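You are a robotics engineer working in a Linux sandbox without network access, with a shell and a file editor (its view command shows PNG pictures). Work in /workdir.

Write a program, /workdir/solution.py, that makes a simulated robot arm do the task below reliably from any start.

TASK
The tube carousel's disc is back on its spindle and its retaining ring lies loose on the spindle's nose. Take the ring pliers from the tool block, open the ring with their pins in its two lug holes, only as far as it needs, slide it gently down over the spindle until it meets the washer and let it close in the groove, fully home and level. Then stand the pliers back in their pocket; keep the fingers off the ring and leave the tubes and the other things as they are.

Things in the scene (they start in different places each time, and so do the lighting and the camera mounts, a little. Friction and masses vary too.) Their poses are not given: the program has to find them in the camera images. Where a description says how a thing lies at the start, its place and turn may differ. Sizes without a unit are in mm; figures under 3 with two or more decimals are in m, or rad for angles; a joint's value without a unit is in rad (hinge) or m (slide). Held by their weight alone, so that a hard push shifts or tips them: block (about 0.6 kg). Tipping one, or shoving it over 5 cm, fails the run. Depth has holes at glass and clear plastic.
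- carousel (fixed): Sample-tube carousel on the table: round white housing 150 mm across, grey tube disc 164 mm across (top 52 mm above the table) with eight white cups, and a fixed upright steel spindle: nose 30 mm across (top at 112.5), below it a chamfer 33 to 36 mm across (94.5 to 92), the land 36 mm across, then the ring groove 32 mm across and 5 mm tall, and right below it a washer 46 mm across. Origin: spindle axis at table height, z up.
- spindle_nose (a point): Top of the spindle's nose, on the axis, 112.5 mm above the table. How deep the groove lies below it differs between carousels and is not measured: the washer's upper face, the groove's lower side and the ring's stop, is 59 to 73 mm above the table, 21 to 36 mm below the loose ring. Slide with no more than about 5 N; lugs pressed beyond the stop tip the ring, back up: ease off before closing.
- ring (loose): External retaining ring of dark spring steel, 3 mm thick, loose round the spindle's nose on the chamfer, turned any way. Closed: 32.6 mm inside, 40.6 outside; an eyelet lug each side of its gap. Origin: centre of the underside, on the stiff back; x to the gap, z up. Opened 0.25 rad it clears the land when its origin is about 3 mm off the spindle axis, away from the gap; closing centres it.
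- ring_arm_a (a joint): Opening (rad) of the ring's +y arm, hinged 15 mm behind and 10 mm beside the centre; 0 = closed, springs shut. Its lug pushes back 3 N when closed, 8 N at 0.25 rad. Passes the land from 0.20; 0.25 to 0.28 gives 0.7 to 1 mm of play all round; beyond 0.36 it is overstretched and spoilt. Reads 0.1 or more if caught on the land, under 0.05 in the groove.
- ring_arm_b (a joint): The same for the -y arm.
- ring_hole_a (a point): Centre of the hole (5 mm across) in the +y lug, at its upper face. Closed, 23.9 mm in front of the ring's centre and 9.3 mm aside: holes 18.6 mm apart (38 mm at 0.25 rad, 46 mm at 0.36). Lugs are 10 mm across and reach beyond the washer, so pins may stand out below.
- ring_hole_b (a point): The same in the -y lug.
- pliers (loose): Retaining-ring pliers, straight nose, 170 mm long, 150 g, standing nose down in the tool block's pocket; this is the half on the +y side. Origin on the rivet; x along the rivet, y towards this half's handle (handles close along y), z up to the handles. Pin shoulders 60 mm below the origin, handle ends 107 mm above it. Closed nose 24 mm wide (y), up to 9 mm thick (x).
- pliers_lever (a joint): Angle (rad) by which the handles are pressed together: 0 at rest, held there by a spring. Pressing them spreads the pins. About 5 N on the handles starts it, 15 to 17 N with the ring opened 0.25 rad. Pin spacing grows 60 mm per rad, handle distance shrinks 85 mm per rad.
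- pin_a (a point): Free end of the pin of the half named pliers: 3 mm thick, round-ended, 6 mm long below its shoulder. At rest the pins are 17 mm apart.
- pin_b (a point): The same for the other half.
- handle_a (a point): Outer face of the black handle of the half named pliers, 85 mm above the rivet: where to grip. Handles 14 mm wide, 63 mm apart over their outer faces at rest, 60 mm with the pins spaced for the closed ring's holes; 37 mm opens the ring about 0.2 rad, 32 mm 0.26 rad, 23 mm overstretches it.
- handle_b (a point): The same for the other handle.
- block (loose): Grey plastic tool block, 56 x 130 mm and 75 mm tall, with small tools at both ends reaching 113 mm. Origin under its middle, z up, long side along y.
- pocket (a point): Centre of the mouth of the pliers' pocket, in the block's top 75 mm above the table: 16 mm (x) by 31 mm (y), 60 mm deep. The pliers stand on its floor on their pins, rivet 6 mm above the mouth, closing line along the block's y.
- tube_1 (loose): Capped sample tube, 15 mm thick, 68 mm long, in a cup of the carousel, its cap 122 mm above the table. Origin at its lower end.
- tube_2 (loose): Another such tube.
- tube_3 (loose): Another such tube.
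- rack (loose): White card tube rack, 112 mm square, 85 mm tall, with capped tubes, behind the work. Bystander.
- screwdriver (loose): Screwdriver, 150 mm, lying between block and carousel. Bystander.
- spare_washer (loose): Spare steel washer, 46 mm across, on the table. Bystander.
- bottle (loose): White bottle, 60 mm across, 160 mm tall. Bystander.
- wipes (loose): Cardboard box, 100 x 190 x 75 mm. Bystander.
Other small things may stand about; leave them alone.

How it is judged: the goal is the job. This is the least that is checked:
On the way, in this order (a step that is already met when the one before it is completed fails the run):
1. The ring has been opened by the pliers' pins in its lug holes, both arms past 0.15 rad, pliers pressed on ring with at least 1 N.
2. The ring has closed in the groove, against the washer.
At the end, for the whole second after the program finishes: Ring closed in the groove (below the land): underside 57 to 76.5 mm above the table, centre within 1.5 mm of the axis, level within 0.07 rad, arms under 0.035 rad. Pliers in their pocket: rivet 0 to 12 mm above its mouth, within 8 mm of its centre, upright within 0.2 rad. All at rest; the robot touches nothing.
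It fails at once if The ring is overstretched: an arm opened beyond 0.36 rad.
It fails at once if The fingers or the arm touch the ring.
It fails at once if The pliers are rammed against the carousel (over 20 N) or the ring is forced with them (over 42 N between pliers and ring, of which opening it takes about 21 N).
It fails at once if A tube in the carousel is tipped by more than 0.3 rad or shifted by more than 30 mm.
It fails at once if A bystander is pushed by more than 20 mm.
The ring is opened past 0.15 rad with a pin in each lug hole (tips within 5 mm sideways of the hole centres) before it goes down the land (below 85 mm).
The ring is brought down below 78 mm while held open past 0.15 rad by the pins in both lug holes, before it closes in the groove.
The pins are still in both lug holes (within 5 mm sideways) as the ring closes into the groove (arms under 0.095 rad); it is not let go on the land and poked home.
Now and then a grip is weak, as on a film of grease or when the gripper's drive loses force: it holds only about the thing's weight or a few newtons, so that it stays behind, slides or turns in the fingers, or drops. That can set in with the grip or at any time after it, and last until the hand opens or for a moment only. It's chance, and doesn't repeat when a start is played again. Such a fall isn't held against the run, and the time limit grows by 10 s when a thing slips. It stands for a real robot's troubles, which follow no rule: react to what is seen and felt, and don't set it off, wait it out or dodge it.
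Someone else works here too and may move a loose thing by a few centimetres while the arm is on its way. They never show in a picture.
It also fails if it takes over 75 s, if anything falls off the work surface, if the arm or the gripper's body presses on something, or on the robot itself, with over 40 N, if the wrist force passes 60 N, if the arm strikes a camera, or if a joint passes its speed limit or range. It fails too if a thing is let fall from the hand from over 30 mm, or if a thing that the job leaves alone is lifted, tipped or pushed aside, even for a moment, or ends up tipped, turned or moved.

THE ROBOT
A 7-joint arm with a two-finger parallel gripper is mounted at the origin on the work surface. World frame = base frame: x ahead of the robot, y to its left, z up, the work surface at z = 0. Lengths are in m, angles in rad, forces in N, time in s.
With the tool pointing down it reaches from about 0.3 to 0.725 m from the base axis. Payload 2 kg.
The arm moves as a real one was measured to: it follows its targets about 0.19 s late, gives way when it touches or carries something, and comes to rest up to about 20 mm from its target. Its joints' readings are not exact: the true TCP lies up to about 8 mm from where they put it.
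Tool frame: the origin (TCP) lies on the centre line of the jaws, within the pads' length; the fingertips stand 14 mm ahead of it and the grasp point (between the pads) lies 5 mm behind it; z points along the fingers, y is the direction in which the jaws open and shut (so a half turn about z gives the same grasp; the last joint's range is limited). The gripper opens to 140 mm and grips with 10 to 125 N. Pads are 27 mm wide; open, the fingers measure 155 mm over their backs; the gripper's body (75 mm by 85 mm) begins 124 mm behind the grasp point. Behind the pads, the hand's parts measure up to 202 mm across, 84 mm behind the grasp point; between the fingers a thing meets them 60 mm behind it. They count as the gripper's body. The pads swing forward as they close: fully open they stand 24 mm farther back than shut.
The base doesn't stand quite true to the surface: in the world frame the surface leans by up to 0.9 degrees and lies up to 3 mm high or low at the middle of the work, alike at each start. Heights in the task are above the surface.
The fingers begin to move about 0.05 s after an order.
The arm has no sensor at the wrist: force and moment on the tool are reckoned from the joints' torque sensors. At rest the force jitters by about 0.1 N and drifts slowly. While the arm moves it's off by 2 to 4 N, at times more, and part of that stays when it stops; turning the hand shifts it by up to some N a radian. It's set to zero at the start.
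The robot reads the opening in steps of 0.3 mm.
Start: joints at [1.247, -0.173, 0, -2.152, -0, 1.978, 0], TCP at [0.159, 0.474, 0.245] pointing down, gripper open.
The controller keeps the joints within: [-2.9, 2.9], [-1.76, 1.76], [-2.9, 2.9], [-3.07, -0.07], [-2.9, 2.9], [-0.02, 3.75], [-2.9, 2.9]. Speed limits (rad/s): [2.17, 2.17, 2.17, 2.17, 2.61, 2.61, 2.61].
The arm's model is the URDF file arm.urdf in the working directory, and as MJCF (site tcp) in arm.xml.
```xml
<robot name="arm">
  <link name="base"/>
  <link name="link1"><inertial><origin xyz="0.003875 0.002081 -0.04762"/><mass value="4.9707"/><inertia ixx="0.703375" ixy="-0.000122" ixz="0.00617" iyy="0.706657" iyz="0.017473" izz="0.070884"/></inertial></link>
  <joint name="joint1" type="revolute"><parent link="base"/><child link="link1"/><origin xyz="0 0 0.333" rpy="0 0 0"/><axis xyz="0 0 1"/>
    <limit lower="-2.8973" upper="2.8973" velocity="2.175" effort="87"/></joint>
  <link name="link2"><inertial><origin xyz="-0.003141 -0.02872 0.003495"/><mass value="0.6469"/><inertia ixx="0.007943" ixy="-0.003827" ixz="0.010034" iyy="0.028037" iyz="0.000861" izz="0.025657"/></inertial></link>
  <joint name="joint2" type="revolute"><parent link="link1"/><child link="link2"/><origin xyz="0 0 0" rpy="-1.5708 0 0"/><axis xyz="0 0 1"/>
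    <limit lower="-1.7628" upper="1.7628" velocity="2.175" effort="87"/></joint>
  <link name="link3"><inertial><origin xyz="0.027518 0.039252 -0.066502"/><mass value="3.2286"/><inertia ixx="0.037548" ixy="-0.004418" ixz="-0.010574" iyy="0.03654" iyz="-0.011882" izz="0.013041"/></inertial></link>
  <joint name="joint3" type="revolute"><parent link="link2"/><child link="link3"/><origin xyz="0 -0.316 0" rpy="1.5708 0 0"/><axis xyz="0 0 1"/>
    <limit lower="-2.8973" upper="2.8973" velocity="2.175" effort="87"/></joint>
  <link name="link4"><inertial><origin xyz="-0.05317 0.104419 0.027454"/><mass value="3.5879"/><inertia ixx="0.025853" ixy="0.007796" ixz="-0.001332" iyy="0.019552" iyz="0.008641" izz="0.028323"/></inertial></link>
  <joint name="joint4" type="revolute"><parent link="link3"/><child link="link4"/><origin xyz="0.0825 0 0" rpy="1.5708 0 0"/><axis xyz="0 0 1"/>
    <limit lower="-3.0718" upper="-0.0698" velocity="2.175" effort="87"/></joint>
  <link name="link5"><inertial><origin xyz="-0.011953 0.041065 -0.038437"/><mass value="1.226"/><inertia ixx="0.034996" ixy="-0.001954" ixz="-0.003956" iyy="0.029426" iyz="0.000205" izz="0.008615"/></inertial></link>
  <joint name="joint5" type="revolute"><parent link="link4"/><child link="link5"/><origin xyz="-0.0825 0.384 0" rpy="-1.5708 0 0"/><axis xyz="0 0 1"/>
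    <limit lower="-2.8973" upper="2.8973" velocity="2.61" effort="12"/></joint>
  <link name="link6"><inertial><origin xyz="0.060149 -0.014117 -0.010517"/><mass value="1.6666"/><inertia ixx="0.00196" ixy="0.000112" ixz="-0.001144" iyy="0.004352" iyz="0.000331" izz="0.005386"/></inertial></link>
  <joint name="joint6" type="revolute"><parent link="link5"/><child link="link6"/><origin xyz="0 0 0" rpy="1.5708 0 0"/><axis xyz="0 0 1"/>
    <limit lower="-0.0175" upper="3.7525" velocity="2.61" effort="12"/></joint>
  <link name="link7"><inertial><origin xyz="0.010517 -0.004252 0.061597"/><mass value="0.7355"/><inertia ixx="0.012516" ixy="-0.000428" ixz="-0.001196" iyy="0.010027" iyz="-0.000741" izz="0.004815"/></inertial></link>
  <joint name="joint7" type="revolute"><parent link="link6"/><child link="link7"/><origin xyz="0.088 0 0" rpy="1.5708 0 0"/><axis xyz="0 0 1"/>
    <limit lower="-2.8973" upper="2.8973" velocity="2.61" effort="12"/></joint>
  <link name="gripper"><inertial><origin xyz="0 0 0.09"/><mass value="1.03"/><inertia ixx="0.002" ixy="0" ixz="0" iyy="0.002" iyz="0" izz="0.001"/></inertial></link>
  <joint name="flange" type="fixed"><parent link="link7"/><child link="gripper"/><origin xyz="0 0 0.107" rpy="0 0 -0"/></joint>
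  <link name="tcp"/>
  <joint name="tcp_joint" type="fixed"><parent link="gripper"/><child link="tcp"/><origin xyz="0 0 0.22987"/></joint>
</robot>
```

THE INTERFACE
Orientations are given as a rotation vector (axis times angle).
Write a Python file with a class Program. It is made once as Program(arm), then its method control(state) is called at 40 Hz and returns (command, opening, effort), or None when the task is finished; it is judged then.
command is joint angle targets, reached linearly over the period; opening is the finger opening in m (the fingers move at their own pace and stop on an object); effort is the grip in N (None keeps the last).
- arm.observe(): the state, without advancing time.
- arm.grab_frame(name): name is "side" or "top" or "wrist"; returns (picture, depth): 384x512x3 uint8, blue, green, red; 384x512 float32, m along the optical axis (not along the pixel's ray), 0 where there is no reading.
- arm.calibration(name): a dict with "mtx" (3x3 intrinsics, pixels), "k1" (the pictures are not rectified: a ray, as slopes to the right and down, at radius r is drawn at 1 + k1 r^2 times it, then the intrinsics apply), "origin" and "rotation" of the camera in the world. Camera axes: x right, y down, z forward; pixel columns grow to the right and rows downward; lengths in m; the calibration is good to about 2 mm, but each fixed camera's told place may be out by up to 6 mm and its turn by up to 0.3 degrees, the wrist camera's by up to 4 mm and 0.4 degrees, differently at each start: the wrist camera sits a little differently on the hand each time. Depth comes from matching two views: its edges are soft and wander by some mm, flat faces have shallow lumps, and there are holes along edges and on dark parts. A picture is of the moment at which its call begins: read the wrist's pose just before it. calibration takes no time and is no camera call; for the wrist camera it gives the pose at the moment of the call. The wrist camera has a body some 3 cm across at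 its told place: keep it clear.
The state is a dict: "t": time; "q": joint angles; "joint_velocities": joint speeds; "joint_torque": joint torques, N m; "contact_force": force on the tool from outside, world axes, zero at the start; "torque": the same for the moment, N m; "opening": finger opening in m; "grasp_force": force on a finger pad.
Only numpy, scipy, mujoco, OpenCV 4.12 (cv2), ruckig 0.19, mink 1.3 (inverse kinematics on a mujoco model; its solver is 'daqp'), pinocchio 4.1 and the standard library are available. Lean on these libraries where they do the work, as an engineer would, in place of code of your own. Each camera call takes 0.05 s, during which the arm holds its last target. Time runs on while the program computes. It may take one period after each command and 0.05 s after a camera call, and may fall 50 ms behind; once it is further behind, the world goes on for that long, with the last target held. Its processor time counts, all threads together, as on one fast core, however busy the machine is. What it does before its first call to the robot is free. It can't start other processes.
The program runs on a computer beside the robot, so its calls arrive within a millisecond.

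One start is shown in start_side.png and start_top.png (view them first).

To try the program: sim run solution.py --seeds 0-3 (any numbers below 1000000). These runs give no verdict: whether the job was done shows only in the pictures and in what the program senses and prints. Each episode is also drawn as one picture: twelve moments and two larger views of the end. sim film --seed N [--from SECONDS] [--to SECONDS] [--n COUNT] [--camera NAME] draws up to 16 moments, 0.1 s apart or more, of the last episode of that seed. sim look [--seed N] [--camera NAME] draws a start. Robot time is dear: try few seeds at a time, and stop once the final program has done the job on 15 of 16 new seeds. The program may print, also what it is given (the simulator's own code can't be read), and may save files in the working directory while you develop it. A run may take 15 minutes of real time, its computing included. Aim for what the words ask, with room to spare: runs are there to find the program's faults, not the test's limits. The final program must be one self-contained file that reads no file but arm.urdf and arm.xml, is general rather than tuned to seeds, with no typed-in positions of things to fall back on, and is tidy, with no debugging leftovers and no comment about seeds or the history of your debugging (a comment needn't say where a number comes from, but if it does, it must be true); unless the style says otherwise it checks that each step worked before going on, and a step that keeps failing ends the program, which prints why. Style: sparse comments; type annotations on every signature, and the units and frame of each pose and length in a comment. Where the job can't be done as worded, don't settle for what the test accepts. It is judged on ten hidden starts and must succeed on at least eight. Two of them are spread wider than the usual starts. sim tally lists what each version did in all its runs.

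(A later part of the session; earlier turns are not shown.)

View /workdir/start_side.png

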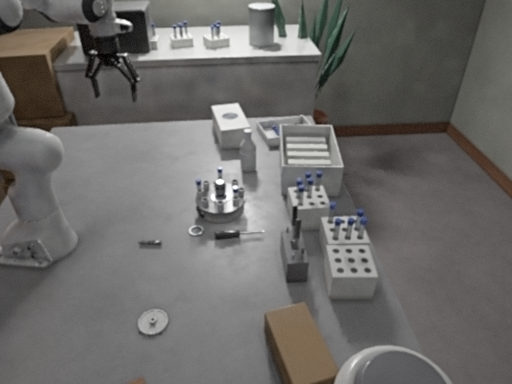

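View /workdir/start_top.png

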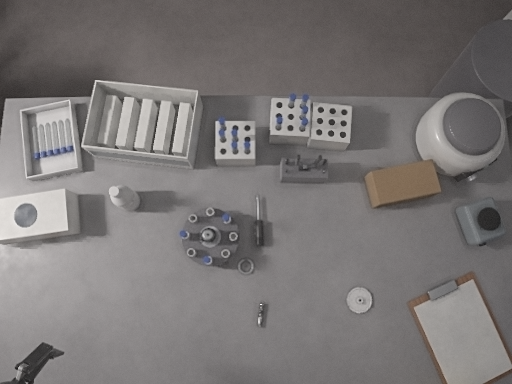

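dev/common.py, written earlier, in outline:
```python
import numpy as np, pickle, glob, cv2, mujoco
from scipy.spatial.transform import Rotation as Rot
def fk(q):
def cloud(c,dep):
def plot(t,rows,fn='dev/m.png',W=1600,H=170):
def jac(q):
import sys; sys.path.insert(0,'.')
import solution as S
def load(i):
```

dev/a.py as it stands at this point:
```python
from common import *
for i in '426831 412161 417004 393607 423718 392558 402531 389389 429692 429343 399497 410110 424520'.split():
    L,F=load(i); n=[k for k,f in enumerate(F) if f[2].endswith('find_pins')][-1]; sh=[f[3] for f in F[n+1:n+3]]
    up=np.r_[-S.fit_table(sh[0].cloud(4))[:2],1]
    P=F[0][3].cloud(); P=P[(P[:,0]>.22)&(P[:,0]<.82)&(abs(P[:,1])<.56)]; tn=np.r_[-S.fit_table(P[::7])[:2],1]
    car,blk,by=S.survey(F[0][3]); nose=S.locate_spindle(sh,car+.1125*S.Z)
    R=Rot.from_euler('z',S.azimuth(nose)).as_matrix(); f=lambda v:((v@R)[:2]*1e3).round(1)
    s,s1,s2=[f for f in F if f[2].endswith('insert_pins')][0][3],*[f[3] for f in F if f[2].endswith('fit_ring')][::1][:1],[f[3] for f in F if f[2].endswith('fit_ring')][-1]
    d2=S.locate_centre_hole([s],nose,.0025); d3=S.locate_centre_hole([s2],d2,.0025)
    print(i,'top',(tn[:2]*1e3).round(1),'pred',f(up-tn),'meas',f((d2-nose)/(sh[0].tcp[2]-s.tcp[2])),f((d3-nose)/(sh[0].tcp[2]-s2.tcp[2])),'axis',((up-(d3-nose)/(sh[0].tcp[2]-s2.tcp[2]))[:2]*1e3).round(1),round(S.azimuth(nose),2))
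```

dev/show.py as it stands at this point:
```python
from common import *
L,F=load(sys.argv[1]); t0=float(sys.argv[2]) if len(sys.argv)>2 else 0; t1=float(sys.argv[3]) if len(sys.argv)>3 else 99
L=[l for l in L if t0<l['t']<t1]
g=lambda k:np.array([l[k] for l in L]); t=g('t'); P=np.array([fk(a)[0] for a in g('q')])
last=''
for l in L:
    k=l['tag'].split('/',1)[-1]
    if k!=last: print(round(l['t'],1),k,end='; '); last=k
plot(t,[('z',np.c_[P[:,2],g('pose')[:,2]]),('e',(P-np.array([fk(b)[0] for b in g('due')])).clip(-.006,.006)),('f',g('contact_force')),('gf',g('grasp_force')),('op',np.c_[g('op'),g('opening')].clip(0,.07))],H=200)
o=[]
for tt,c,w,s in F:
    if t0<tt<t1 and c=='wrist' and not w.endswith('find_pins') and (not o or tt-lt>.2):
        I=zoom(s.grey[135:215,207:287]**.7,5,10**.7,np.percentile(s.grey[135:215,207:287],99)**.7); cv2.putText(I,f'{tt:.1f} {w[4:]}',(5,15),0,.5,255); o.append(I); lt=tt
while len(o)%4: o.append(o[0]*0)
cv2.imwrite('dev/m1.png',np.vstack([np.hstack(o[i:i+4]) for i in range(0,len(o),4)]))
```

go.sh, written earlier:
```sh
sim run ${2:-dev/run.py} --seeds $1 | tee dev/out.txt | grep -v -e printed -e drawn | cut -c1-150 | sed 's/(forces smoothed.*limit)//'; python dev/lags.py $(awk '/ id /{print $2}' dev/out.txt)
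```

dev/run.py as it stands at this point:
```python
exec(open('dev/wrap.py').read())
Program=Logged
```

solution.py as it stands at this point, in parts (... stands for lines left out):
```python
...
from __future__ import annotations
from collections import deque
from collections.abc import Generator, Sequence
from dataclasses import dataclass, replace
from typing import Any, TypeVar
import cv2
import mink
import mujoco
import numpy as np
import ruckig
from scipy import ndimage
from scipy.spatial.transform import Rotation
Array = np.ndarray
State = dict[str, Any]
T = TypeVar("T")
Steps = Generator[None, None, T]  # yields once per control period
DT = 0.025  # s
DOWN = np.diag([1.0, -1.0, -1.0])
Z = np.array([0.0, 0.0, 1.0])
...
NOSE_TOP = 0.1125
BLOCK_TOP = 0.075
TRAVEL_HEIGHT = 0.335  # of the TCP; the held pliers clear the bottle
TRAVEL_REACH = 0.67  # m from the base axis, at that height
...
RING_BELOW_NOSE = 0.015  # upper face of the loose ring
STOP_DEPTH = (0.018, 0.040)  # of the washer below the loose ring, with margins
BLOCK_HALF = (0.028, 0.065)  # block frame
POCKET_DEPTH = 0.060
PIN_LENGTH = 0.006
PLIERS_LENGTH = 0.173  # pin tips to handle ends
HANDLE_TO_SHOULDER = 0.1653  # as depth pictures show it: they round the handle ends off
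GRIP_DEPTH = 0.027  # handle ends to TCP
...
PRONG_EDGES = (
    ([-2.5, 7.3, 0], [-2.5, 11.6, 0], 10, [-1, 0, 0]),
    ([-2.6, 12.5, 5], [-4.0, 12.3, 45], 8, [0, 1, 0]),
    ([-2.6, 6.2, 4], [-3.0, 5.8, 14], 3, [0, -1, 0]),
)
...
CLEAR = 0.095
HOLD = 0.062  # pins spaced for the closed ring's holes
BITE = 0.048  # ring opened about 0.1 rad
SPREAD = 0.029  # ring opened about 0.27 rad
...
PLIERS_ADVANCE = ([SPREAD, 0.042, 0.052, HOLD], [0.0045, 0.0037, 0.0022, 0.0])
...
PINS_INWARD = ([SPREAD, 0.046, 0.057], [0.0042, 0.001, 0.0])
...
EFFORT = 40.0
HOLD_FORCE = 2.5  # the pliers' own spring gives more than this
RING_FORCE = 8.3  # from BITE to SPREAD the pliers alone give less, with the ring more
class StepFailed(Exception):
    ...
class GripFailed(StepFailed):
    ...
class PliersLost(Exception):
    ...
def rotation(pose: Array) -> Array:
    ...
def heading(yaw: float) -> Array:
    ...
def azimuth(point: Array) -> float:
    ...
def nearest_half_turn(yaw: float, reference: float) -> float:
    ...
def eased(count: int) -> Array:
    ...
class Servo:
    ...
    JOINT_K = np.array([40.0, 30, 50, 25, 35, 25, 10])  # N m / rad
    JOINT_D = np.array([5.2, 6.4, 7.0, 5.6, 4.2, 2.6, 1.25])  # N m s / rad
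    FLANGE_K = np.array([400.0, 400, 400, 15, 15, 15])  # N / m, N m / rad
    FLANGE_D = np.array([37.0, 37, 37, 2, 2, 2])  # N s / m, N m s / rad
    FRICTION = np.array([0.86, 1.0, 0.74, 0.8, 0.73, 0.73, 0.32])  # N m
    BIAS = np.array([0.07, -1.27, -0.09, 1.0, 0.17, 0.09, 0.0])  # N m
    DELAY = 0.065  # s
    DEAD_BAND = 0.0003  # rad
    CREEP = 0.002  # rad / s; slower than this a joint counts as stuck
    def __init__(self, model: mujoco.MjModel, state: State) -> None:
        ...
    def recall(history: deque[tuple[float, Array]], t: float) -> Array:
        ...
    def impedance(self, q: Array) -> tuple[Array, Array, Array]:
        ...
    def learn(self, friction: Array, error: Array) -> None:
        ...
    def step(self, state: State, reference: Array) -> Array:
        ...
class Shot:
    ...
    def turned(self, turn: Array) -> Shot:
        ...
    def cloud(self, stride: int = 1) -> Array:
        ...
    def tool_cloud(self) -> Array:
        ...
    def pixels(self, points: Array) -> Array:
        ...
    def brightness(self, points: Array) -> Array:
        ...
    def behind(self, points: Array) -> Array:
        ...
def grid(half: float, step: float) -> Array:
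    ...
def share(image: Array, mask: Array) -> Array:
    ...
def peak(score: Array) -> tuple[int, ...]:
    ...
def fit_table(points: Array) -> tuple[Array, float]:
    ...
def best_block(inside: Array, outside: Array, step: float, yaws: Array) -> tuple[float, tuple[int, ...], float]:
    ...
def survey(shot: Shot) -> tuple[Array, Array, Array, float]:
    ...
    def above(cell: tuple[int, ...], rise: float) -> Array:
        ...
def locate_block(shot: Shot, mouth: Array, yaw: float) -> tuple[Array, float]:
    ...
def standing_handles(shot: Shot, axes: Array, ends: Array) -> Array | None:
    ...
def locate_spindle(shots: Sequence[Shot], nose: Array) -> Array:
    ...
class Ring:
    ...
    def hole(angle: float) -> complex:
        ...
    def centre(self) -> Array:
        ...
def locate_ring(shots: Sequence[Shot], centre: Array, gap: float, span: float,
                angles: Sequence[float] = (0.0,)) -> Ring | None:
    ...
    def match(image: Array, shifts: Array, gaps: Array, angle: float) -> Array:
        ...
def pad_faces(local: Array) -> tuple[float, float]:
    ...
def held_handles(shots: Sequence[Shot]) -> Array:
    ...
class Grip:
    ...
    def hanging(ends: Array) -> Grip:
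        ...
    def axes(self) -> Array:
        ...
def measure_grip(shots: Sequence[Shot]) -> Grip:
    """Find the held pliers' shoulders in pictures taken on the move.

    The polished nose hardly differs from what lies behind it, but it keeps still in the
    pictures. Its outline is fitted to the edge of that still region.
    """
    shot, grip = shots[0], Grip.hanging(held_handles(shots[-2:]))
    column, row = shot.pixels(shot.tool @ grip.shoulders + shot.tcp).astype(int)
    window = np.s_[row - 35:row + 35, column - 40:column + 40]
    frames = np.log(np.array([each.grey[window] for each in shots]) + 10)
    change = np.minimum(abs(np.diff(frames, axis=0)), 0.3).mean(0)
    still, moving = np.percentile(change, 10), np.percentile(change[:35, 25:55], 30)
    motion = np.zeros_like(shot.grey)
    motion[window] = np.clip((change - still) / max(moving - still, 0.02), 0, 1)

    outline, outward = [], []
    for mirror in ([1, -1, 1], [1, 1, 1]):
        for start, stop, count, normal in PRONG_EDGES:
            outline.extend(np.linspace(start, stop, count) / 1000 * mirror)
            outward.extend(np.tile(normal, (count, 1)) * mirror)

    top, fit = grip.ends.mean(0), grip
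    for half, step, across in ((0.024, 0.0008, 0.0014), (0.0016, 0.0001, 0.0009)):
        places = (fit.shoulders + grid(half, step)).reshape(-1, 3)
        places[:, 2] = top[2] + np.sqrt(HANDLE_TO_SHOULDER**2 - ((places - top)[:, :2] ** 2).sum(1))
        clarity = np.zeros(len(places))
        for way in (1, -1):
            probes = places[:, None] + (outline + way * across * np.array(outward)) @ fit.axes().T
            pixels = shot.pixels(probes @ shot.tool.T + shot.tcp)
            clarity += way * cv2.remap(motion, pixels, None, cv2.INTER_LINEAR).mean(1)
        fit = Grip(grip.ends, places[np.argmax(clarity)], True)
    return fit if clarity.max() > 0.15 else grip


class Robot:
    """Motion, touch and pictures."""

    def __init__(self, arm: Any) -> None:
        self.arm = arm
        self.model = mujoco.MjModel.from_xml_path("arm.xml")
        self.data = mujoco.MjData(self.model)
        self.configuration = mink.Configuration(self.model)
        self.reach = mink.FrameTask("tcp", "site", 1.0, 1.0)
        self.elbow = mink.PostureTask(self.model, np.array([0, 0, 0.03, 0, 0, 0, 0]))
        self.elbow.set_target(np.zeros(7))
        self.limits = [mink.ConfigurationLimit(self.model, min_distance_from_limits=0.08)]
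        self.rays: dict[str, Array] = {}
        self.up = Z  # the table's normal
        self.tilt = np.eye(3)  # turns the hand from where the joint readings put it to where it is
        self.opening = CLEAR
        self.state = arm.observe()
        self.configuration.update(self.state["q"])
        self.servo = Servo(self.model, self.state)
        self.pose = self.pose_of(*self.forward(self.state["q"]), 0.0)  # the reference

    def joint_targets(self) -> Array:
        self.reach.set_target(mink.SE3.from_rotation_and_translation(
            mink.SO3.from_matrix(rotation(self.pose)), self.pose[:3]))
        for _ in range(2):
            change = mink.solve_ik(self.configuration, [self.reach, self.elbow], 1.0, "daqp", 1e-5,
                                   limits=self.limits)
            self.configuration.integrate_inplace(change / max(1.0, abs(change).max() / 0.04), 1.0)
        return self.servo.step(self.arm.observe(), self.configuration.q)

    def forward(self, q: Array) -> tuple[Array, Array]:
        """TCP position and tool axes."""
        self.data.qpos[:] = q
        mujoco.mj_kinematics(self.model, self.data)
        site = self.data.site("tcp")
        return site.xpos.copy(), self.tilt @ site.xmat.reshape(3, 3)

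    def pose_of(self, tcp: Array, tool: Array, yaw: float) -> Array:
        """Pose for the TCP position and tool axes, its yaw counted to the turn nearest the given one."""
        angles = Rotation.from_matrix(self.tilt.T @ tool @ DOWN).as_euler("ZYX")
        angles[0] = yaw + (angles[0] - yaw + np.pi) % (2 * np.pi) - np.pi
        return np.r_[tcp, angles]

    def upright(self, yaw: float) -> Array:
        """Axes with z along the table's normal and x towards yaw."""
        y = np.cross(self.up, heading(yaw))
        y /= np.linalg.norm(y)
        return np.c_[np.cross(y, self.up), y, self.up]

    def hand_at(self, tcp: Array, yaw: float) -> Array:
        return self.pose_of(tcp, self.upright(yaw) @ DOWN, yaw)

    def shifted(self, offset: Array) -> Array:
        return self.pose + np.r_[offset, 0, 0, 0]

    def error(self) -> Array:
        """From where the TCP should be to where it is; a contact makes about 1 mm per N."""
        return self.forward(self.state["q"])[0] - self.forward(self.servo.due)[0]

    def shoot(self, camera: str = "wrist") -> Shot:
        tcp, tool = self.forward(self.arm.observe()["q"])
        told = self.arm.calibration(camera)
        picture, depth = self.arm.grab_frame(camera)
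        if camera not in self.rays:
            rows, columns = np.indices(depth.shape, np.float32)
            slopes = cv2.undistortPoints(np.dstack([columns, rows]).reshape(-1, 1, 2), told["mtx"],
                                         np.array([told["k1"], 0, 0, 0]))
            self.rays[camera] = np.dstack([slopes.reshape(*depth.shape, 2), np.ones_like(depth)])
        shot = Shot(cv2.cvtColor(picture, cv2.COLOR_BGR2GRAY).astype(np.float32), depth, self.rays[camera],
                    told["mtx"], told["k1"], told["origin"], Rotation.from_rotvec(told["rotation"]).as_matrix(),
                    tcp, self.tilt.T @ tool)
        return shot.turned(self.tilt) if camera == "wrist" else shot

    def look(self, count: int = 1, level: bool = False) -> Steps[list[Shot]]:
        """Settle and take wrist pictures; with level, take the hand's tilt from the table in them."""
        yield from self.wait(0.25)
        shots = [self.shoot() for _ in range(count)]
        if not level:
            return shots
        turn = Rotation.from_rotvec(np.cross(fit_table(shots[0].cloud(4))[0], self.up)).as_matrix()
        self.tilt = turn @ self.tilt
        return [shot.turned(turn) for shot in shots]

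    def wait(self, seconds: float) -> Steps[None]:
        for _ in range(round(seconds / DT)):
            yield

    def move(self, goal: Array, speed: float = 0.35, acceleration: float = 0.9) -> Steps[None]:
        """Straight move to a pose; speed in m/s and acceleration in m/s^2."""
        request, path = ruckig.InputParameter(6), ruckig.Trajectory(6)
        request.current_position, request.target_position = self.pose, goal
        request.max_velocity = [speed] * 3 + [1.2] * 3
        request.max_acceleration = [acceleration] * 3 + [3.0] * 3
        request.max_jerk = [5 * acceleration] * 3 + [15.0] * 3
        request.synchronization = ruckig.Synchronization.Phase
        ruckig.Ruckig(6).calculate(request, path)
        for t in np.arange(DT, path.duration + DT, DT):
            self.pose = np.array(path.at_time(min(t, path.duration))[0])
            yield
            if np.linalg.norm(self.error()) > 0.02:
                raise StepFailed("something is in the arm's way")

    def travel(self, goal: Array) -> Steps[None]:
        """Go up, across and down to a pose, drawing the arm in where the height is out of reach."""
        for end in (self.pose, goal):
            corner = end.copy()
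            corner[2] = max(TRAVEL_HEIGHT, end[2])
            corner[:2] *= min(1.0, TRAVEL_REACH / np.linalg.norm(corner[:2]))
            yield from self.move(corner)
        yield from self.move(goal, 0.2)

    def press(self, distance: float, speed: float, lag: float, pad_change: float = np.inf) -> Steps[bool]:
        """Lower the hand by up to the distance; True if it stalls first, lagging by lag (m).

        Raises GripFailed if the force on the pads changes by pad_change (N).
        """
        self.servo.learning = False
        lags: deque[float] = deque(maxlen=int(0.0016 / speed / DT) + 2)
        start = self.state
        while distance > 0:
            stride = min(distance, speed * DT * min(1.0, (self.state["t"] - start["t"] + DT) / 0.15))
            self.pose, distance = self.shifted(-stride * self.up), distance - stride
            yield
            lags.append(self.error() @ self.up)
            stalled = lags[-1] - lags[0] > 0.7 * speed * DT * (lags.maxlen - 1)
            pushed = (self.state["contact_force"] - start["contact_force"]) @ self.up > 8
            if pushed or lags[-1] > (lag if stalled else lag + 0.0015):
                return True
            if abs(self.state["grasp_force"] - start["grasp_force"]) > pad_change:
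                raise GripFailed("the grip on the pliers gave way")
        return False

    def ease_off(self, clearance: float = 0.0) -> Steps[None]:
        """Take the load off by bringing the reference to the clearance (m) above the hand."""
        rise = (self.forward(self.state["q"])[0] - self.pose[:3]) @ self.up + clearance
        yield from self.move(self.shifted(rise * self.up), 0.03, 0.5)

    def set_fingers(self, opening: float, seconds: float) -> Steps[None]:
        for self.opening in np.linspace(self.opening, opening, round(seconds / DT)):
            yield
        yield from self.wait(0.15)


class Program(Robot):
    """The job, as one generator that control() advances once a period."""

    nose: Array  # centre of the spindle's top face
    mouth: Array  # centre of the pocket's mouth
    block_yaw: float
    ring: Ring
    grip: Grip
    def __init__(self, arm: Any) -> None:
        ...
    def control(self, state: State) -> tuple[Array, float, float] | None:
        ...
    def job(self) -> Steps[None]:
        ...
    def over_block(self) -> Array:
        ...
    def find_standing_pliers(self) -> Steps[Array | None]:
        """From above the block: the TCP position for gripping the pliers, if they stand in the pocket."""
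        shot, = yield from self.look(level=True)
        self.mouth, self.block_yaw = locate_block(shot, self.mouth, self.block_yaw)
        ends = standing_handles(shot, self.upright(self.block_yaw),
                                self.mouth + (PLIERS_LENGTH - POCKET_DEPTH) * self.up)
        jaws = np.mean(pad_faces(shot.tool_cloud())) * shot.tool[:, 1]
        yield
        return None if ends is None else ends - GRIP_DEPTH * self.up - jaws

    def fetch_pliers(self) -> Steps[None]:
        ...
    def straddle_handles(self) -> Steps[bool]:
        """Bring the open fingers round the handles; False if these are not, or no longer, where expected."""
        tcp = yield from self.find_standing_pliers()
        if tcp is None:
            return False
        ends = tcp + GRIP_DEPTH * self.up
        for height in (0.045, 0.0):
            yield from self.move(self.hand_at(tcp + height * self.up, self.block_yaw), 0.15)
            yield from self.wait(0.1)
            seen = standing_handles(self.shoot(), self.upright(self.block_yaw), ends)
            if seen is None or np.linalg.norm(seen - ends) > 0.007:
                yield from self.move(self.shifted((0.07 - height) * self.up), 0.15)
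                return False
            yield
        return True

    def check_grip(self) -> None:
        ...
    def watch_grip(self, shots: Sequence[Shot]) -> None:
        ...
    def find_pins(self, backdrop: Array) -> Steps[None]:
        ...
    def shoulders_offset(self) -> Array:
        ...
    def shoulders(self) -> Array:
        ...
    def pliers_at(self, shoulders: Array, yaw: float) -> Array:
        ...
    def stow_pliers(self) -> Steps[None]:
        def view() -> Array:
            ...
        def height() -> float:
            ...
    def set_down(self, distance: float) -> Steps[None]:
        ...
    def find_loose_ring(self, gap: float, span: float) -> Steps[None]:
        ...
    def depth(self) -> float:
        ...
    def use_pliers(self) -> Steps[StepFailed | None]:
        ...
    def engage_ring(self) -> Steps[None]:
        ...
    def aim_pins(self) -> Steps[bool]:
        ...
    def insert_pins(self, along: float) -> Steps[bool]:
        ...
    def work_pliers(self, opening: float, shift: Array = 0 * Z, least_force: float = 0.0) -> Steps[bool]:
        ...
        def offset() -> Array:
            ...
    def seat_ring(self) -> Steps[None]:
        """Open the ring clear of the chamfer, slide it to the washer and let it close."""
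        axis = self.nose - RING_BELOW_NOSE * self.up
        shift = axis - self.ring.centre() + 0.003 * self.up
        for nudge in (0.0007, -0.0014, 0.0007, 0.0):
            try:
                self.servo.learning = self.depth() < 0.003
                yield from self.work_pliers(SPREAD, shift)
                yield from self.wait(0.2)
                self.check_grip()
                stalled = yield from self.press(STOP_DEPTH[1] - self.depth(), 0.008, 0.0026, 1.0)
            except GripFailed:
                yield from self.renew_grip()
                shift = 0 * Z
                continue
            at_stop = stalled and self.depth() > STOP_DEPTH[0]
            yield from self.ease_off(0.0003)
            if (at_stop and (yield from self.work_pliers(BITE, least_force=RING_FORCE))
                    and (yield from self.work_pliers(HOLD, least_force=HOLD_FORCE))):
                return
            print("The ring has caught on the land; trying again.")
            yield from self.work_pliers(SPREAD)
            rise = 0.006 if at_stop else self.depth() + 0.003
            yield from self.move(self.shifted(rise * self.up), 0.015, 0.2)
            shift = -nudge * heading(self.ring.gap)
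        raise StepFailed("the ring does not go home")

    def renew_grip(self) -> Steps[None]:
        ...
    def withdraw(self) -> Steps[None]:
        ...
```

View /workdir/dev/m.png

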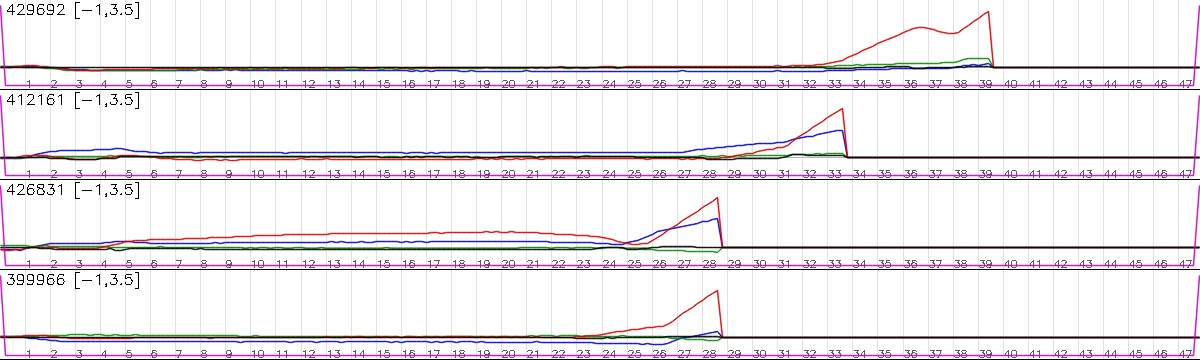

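```bash
cd /workdir; cat > dev/a.py <<'E'
from common import *
o=[]
for i,dep in (('429692',33),('412161',27),('426831',22),('399966',22.2)):
    L,F=load(i); sh=[f[3] for f in F if f[2].endswith('use_pliers/look')]
    up,nose,_,_=S.survey(F[0][3]); nose=S.locate_spindle(sh,nose); P=np.vstack([s.cloud() for s in sh])-nose; z=P@up; H=P-z[:,None]*up; r=np.linalg.norm(H,axis=1); x=H@sh[0].tool[:,0]
    print(i,dep,[(a,round(-np.median(z[(r>a/1e3)&(r<a/1e3+.001)&(x<-.008)&(abs(H@sh[0].tool[:,1])>.014)&(z>-.07)])*1e3-15-dep,1)) for a in range(18,29)])
L,F=load('429692'); K=[l for l in L if l['tag'].endswith('seat_ring/press/press')][-45:]
R=fk(K[0]['q'])[1]
for l in K[::3]: print(((fk(l['q'])[0]-fk(K[0]['q'])[0])@R*1e3).round(2),(l['contact_force']-K[0]['contact_force'])@R,((l['torque']-K[0]['torque'])@R),round(l['grasp_force'],2))
E
python dev/a.py
```

```text
429692 33 [(18, np.float64(-9.9)), (19, np.float64(-2.2)), (20, np.float64(1.5)), (21, np.float64(4.2)), (22, np.float64(5.5)), (23, np.float64(6.8)), (24, np.float64(7.8)), (25, np.float64(8.3)), (26, np.float64(8.7)), (27, np.float64(9.0)), (28, np.float64(9.7))]
412161 27 [(18, np.float64(-3.5)), (19, np.float64(0.6)), (20, np.float64(3.5)), (21, np.float64(6.2)), (22, np.float64(7.8)), (23, np.float64(10.5)), (24, np.float64(13.0)), (25, np.float64(14.6)), (26, np.float64(15.8)), (27, np.float64(16.1)), (28, np.float64(16.7))]
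426831 22 [(18, np.float64(-0.3)), (19, np.float64(5.2)), (20, np.float64(6.8)), (21, np.float64(10.9)), (22, np.float64(14.4)), (23, np.float64(17.9)), (24, np.float64(20.0)), (25, np.float64(21.0)), (26, np.float64(21.3)), (27, np.float64(21.6)), (28, np.float64(22.2))]
399966 22.2 [(18, np.float64(-5.7)), (19, np.float64(1.2)), (20, np.float64(4.4)), (21, np.float64(8.2)), (22, np.float64(13.6)), (23, np.float64(17.3)), (24, np.float64(19.4)), (25, np.float64(20.4)), (26, np.float64(20.7)), (27, np.float64(21.0)), (28, np.float64(21.4))]
[0. 0. 0.] [0. 0. 0.] [0. 0. 0.] 13.62
[-0.03 -0.01  0.59] [ 0.1075 -0.0229 -0.0105] [ 0.007   0.0404 -0.0187] 13.62
[-0.02 -0.03  1.17] [-0.3526 -0.0115 -0.2983] [-0.0051 -0.0349  0.031 ] 13.62
[-0.02 -0.06  1.75] [-0.3804  0.0133 -0.3247] [-0.0254 -0.07    0.0419] 13.63
[-0.01 -0.08  2.26] [-0.2234  0.1946 -0.3282] [-0.0013 -0.0362 -0.0098] 13.55
[-0.03 -0.12  2.65] [-0.4584  0.5203 -0.7664] [-0.0651 -0.0904 -0.0171] 13.56
[ 0.02 -0.17  2.86] [-0.3182  0.6056 -1.0231] [-0.0985 -0.0867 -0.0354] 13.6
[ 0.03 -0.21  3.07] [-0.2592  0.5414 -1.1989] [-0.1191 -0.1068 -0.0384] 13.6
[ 0.03 -0.23  3.32] [-0.2527  0.5951 -1.6245] [-0.1373 -0.1061 -0.0429] 13.64
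[ 0.07 -0.25  3.53] [-0.3601  0.6144 -2.0054] [-0.1893 -0.1386 -0.0387] 13.68
[ 0.06 -0.26  3.83] [-0.3182  0.4374 -1.2616] [-0.065  -0.1373 -0.0611] 13.56
[ 0.06 -0.27  4.54] [-0.1826  0.1716 -1.1638] [ 0.0075 -0.1228 -0.0687] 13.59
[ 0.04 -0.32  5.33] [-0.5156 -0.101  -1.4753] [ 0.0211 -0.1985 -0.0101] 13.6
[ 0.19 -0.52  5.7 ] [-0.3749  0.0041 -2.4352] [-0.071  -0.1784 -0.0319] 13.64
[ 0.21 -0.56  5.71] [-0.629   0.1732 -2.4486] [-0.0908 -0.2189 -0.0102] 13.67
```

```bash
cd /workdir; python - <<'E'
s=open('solution.py').read()
def rep(a,b):
    global s
    assert s.count(a)==1,(a,s.count(a)); s=s.replace(a,b)
rep('''"""From above the block: the TCP position for gripping the pliers, if they stand in the pocket."""''','''"""From above the block: the midpoint of the handle ends, if the pliers stand in the pocket."""''')
rep('''        jaws = np.mean(pad_faces(shot.tool_cloud())) * shot.tool[:, 1]
        yield
        return None if ends is None else ends - GRIP_DEPTH * self.up - jaws
''','''        self.jaws = float(np.mean(pad_faces(shot.tool_cloud())))
        yield
        return ends
''')
rep('''        tcp = yield from self.find_standing_pliers()
        if tcp is None:
            return False
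        ends = tcp + GRIP_DEPTH * self.up
''','''        ends = yield from self.find_standing_pliers()
        if ends is None:
            return False
        tcp = ends + self.upright(self.block_yaw) @ [0, self.jaws, -GRIP_DEPTH]
''')
rep("> 0.007:\n                yield from self.move(self.shifted((0.07","> 0.005:\n                yield from self.move(self.shifted((0.07")
rep("    block_yaw: float\n","    block_yaw: float\n    jaws: float  # tool y at which the wrist camera sees the middle between the pads, m\n")
rep("for nudge in (0.0007, -0.0014, 0.0007, 0.0):","for lag, inward in ((0.0026, 0.0007), (0.003, -0.0014), (0.003, 0.0007), (0.003, 0.0)):")
rep("0.008, 0.0026, 1.0)","0.008, lag, 1.0)")
rep("shift = -nudge * heading(self.ring.gap)","shift = (0.0006 if at_stop else -inward) * heading(self.ring.gap)")
open('solution.py','w').write(s)
E
cat > dev/fault.py <<'E'
exec(open('dev/wrap.py').read())
class Faulty(Logged):
    F=''
    def __init__(s,arm):
        s.done=set(); s.weak=None; s.n=0; s.blip=0
        super().__init__(arm)
    def once(s,k):
        if k in s.F and k not in s.done: s.done.add(k); print('FAULT',k,round(s.state['t'],1)); return True
    def insert_pins(s,along):
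        return (yield from super().insert_pins(along+(.0035 if s.once('D') else 0)))
    def stow_pliers(s):
        if s.once('E'): s.mouth=s.mouth+[.03,-.03,0]; s.block_yaw+=.2
        if s.ring_home and s.once('F'): s.grip=Grip(s.grip.ends,s.grip.shoulders+[0,.009,0],True)
        yield from super().stow_pliers()
    def control(s,st):
        if s.weak is not None: st=dict(st,grasp_force=max(st['grasp_force'],2.))
        r=super().control(st)
        if r is None: return r
        q,o,e=r; tag=s.log[-1]['tag']
        if 'C' in s.F and 'C' not in s.done and 'fetch' in tag:
            if 'set_down' in tag: s.once('C')
            o=max(o,.068)
        if 'seat_ring/press' in tag and s.depth()>.01 and s.once('A'): s.weak=o
        if s.weak is not None:
            if o>st['opening']+.007: s.weak=None; print('weak ends',st['t'])
            else:
                if s.arm.observe()['grasp_force']>3: s.weak+=.0008
                o=max(o,s.weak)
        if 'use_pliers/travel' in tag:
            s.n+=1
            if s.n==50 and s.once('B'): s.blip=3
        if s.blip: s.blip-=1; o=.067
        return q,o,e
E
for f in CDA BEF; do (cat dev/fault.py; echo "class Program(Faulty): F='$f'") > dev/f_$f.py; done
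sh dev/go.sh 12 dev/f_CDA.py; python dev/show.py 412161 18 50 >/dev/null; cp dev/m.png dev/m2.png; sh dev/go.sh 15 dev/f_BEF.py
```

View /workdir/dev/m2.png

```text
seed 12: ran (51.19 s, 0.47 s of it while the program computed)
  peaks : {'wrist_N': 3.67, 'joint_speed': 0.5}
    locate_ring off [-0.2  0. ] gap -0.475 ang 0.00 z 0.0996
    locate_block [ 1.  -7.   1.7] -0.015
    standing_handles [ 0.9  0.2 -0.5]
    standing_handles [-0.6 -0.1 -0.1]
    standing_handles [-0.9 -0.2 -0. ]
    The pliers did not come up firmly; gripping again.
    FAULT C 8.3
    press 0.02 True t 8.6 lag 2.0 depth 76.5 gf 1.7
    locate_block [ 0.  -1.   0.1] -0.000
    standing_handles [ 8.5  0.9 -0.9]
    standing_handles [-0.2 -0.  -0.1]
    standing_handles [-0.3  0.3  0. ]
    measure_grip [ -0.    0.1 -25.8] [ -7.3   0.9 139.3] True
    locate_ring off [-0.2  0.4] gap -0.499 ang 0.00 z 0.0997
    locate_ring off [0. 0.] gap -0.474 ang 0.00 z 0.0997
    FAULT D 22.4
    press 0.008 True t 25.0 lag 2.0 depth -3.4 gf 4.2
    The pins are not in the lug holes; looking again.
    measure_grip [  0.1   0.1 -25.8] [ -7.8   0.4 139.3] True
    locate_ring off [-0.2  0. ] gap -0.490 ang 0.00 z 0.0999
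    locate_ring off [-0.2  0.4] gap -0.481 ang 0.00 z 0.0999
    press 0.008 False t 34.4 lag 0.2 depth 0.2 gf 4.1
    FAULT A 39.2
    Breaking off: the grip on the pliers gave way.
    locate_block [1.  0.  0.2] 0.015
    The pliers have slipped out of the fingers.
    weak ends 46.8
    locate_block [-1.   0.  -0.3] -0.015
    standing_handles None
    Stopped: the pliers are not standing in their pocket.
    id 412161
1 run
seed 15: stopped at 71.98 s: the program stopped with an error, or used up its computing time (71.98 s, 0.57 s of it while the program computed)
  peaks : {'wrist_N': 3.49, 'joint_speed': 0.51}
    Traceback (most recent call last):
      File "/workdir/dev/f_BEF.py", line 17, in control
        r=super().control(st)
      File "<string>", line 39, in control
      File "<string>", line 32, in save
    OSError: [Errno 27] File too large
    locate_ring off [-0.2  0.4] gap -3.127 ang 0.00 z 0.0978
    locate_block [  8.  -14.    4.4] 0.015
    standing_handles [-0.1 -0.4 -0.4]
    standing_handles [0.4 0.2 0.4]
    standing_handles [-0.4  0.5  0.4]
    FAULT B 10.9
    Breaking off: the pliers have slipped in the fingers.
    FAULT E 12.6
    locate_block [-28.  30.   0.] -0.180
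    measure_grip [0.3 3.4 1.8] [  1.9   0.  167.1] True
    press 0.035 False t 22.8 lag -0.4 depth 66.4 gf 4.0
    press 0.02 True t 23.4 lag 2.3 depth 75.6 gf 4.3
    locate_block [-1.  0. -0.] -0.015
    standing_handles [ 7.3 -0.1 -0.7]
    Taking the pliers again.
    locate_block [-1.   0.  -0.1] -0.000
    standing_handles [ 8.6 -0.6 -0.6]
    standing_handles [0.4 0.5 0.5]
    standing_handles [-0.1  0.6  0.5]
    measure_grip [  0.3   3.5 -26.1] [ -7.4   3.1 139. ] True
    locate_ring off [ 0.  -0.4] gap -3.154 ang 0.00 z 0.0979
    locate_ring off [-0.6 -0.6] gap -3.156 ang 0.00 z 0.0979
    press 0.008 False t 41.7 lag 0.6 depth -0.2 gf 4.1
    press 0.008 True t 48.6 lag 2.7 depth 22.5 gf 14.5
    locate_ring off [0.  0.2] gap -3.125 ang 0.00 z 0.0759
    FAULT F 54.7
    locate_block [ 0.  0. -0.] -0.015
    press 0.035 True t 60.2 lag 3.3 depth 17.4 gf 4.8
    The pliers missed their pocket; looking again.
    locate_block [ 0. -1. -0.] 0.030
    measure_grip [  0.2   3.3 -26.2] [-10.1   2.7 138.8] True
    press 0.035 False t 69.1 lag -0.5 depth 66.7 gf 4.0
    press 0.02 True t 69.7 lag 2.1 depth 75.6 gf 4.2
    locate_block [0.  1.  0.5] -0.015
    standing_handles [12.6 -1.6 -1.2]
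    Done: the ring is in its groove and the pliers are in their pocket.
1 run
Traceback (most recent call last):
  File "/workdir/dev/lags.py", line 8, in <module>
    plot(np.arange(240)*.2,rows,H=90,W=1200)
    ~~~~^^^^^^^^^^^^^^^^^^^^^^^^^^^^^^^^^^^^
  File "/workdir/dev/common.py", line 24, in plot
    cv2.imwrite(fn,np.vstack(o))
                   ~~~~~~~~~^^^
ValueError: need at least one array to concatenate
```

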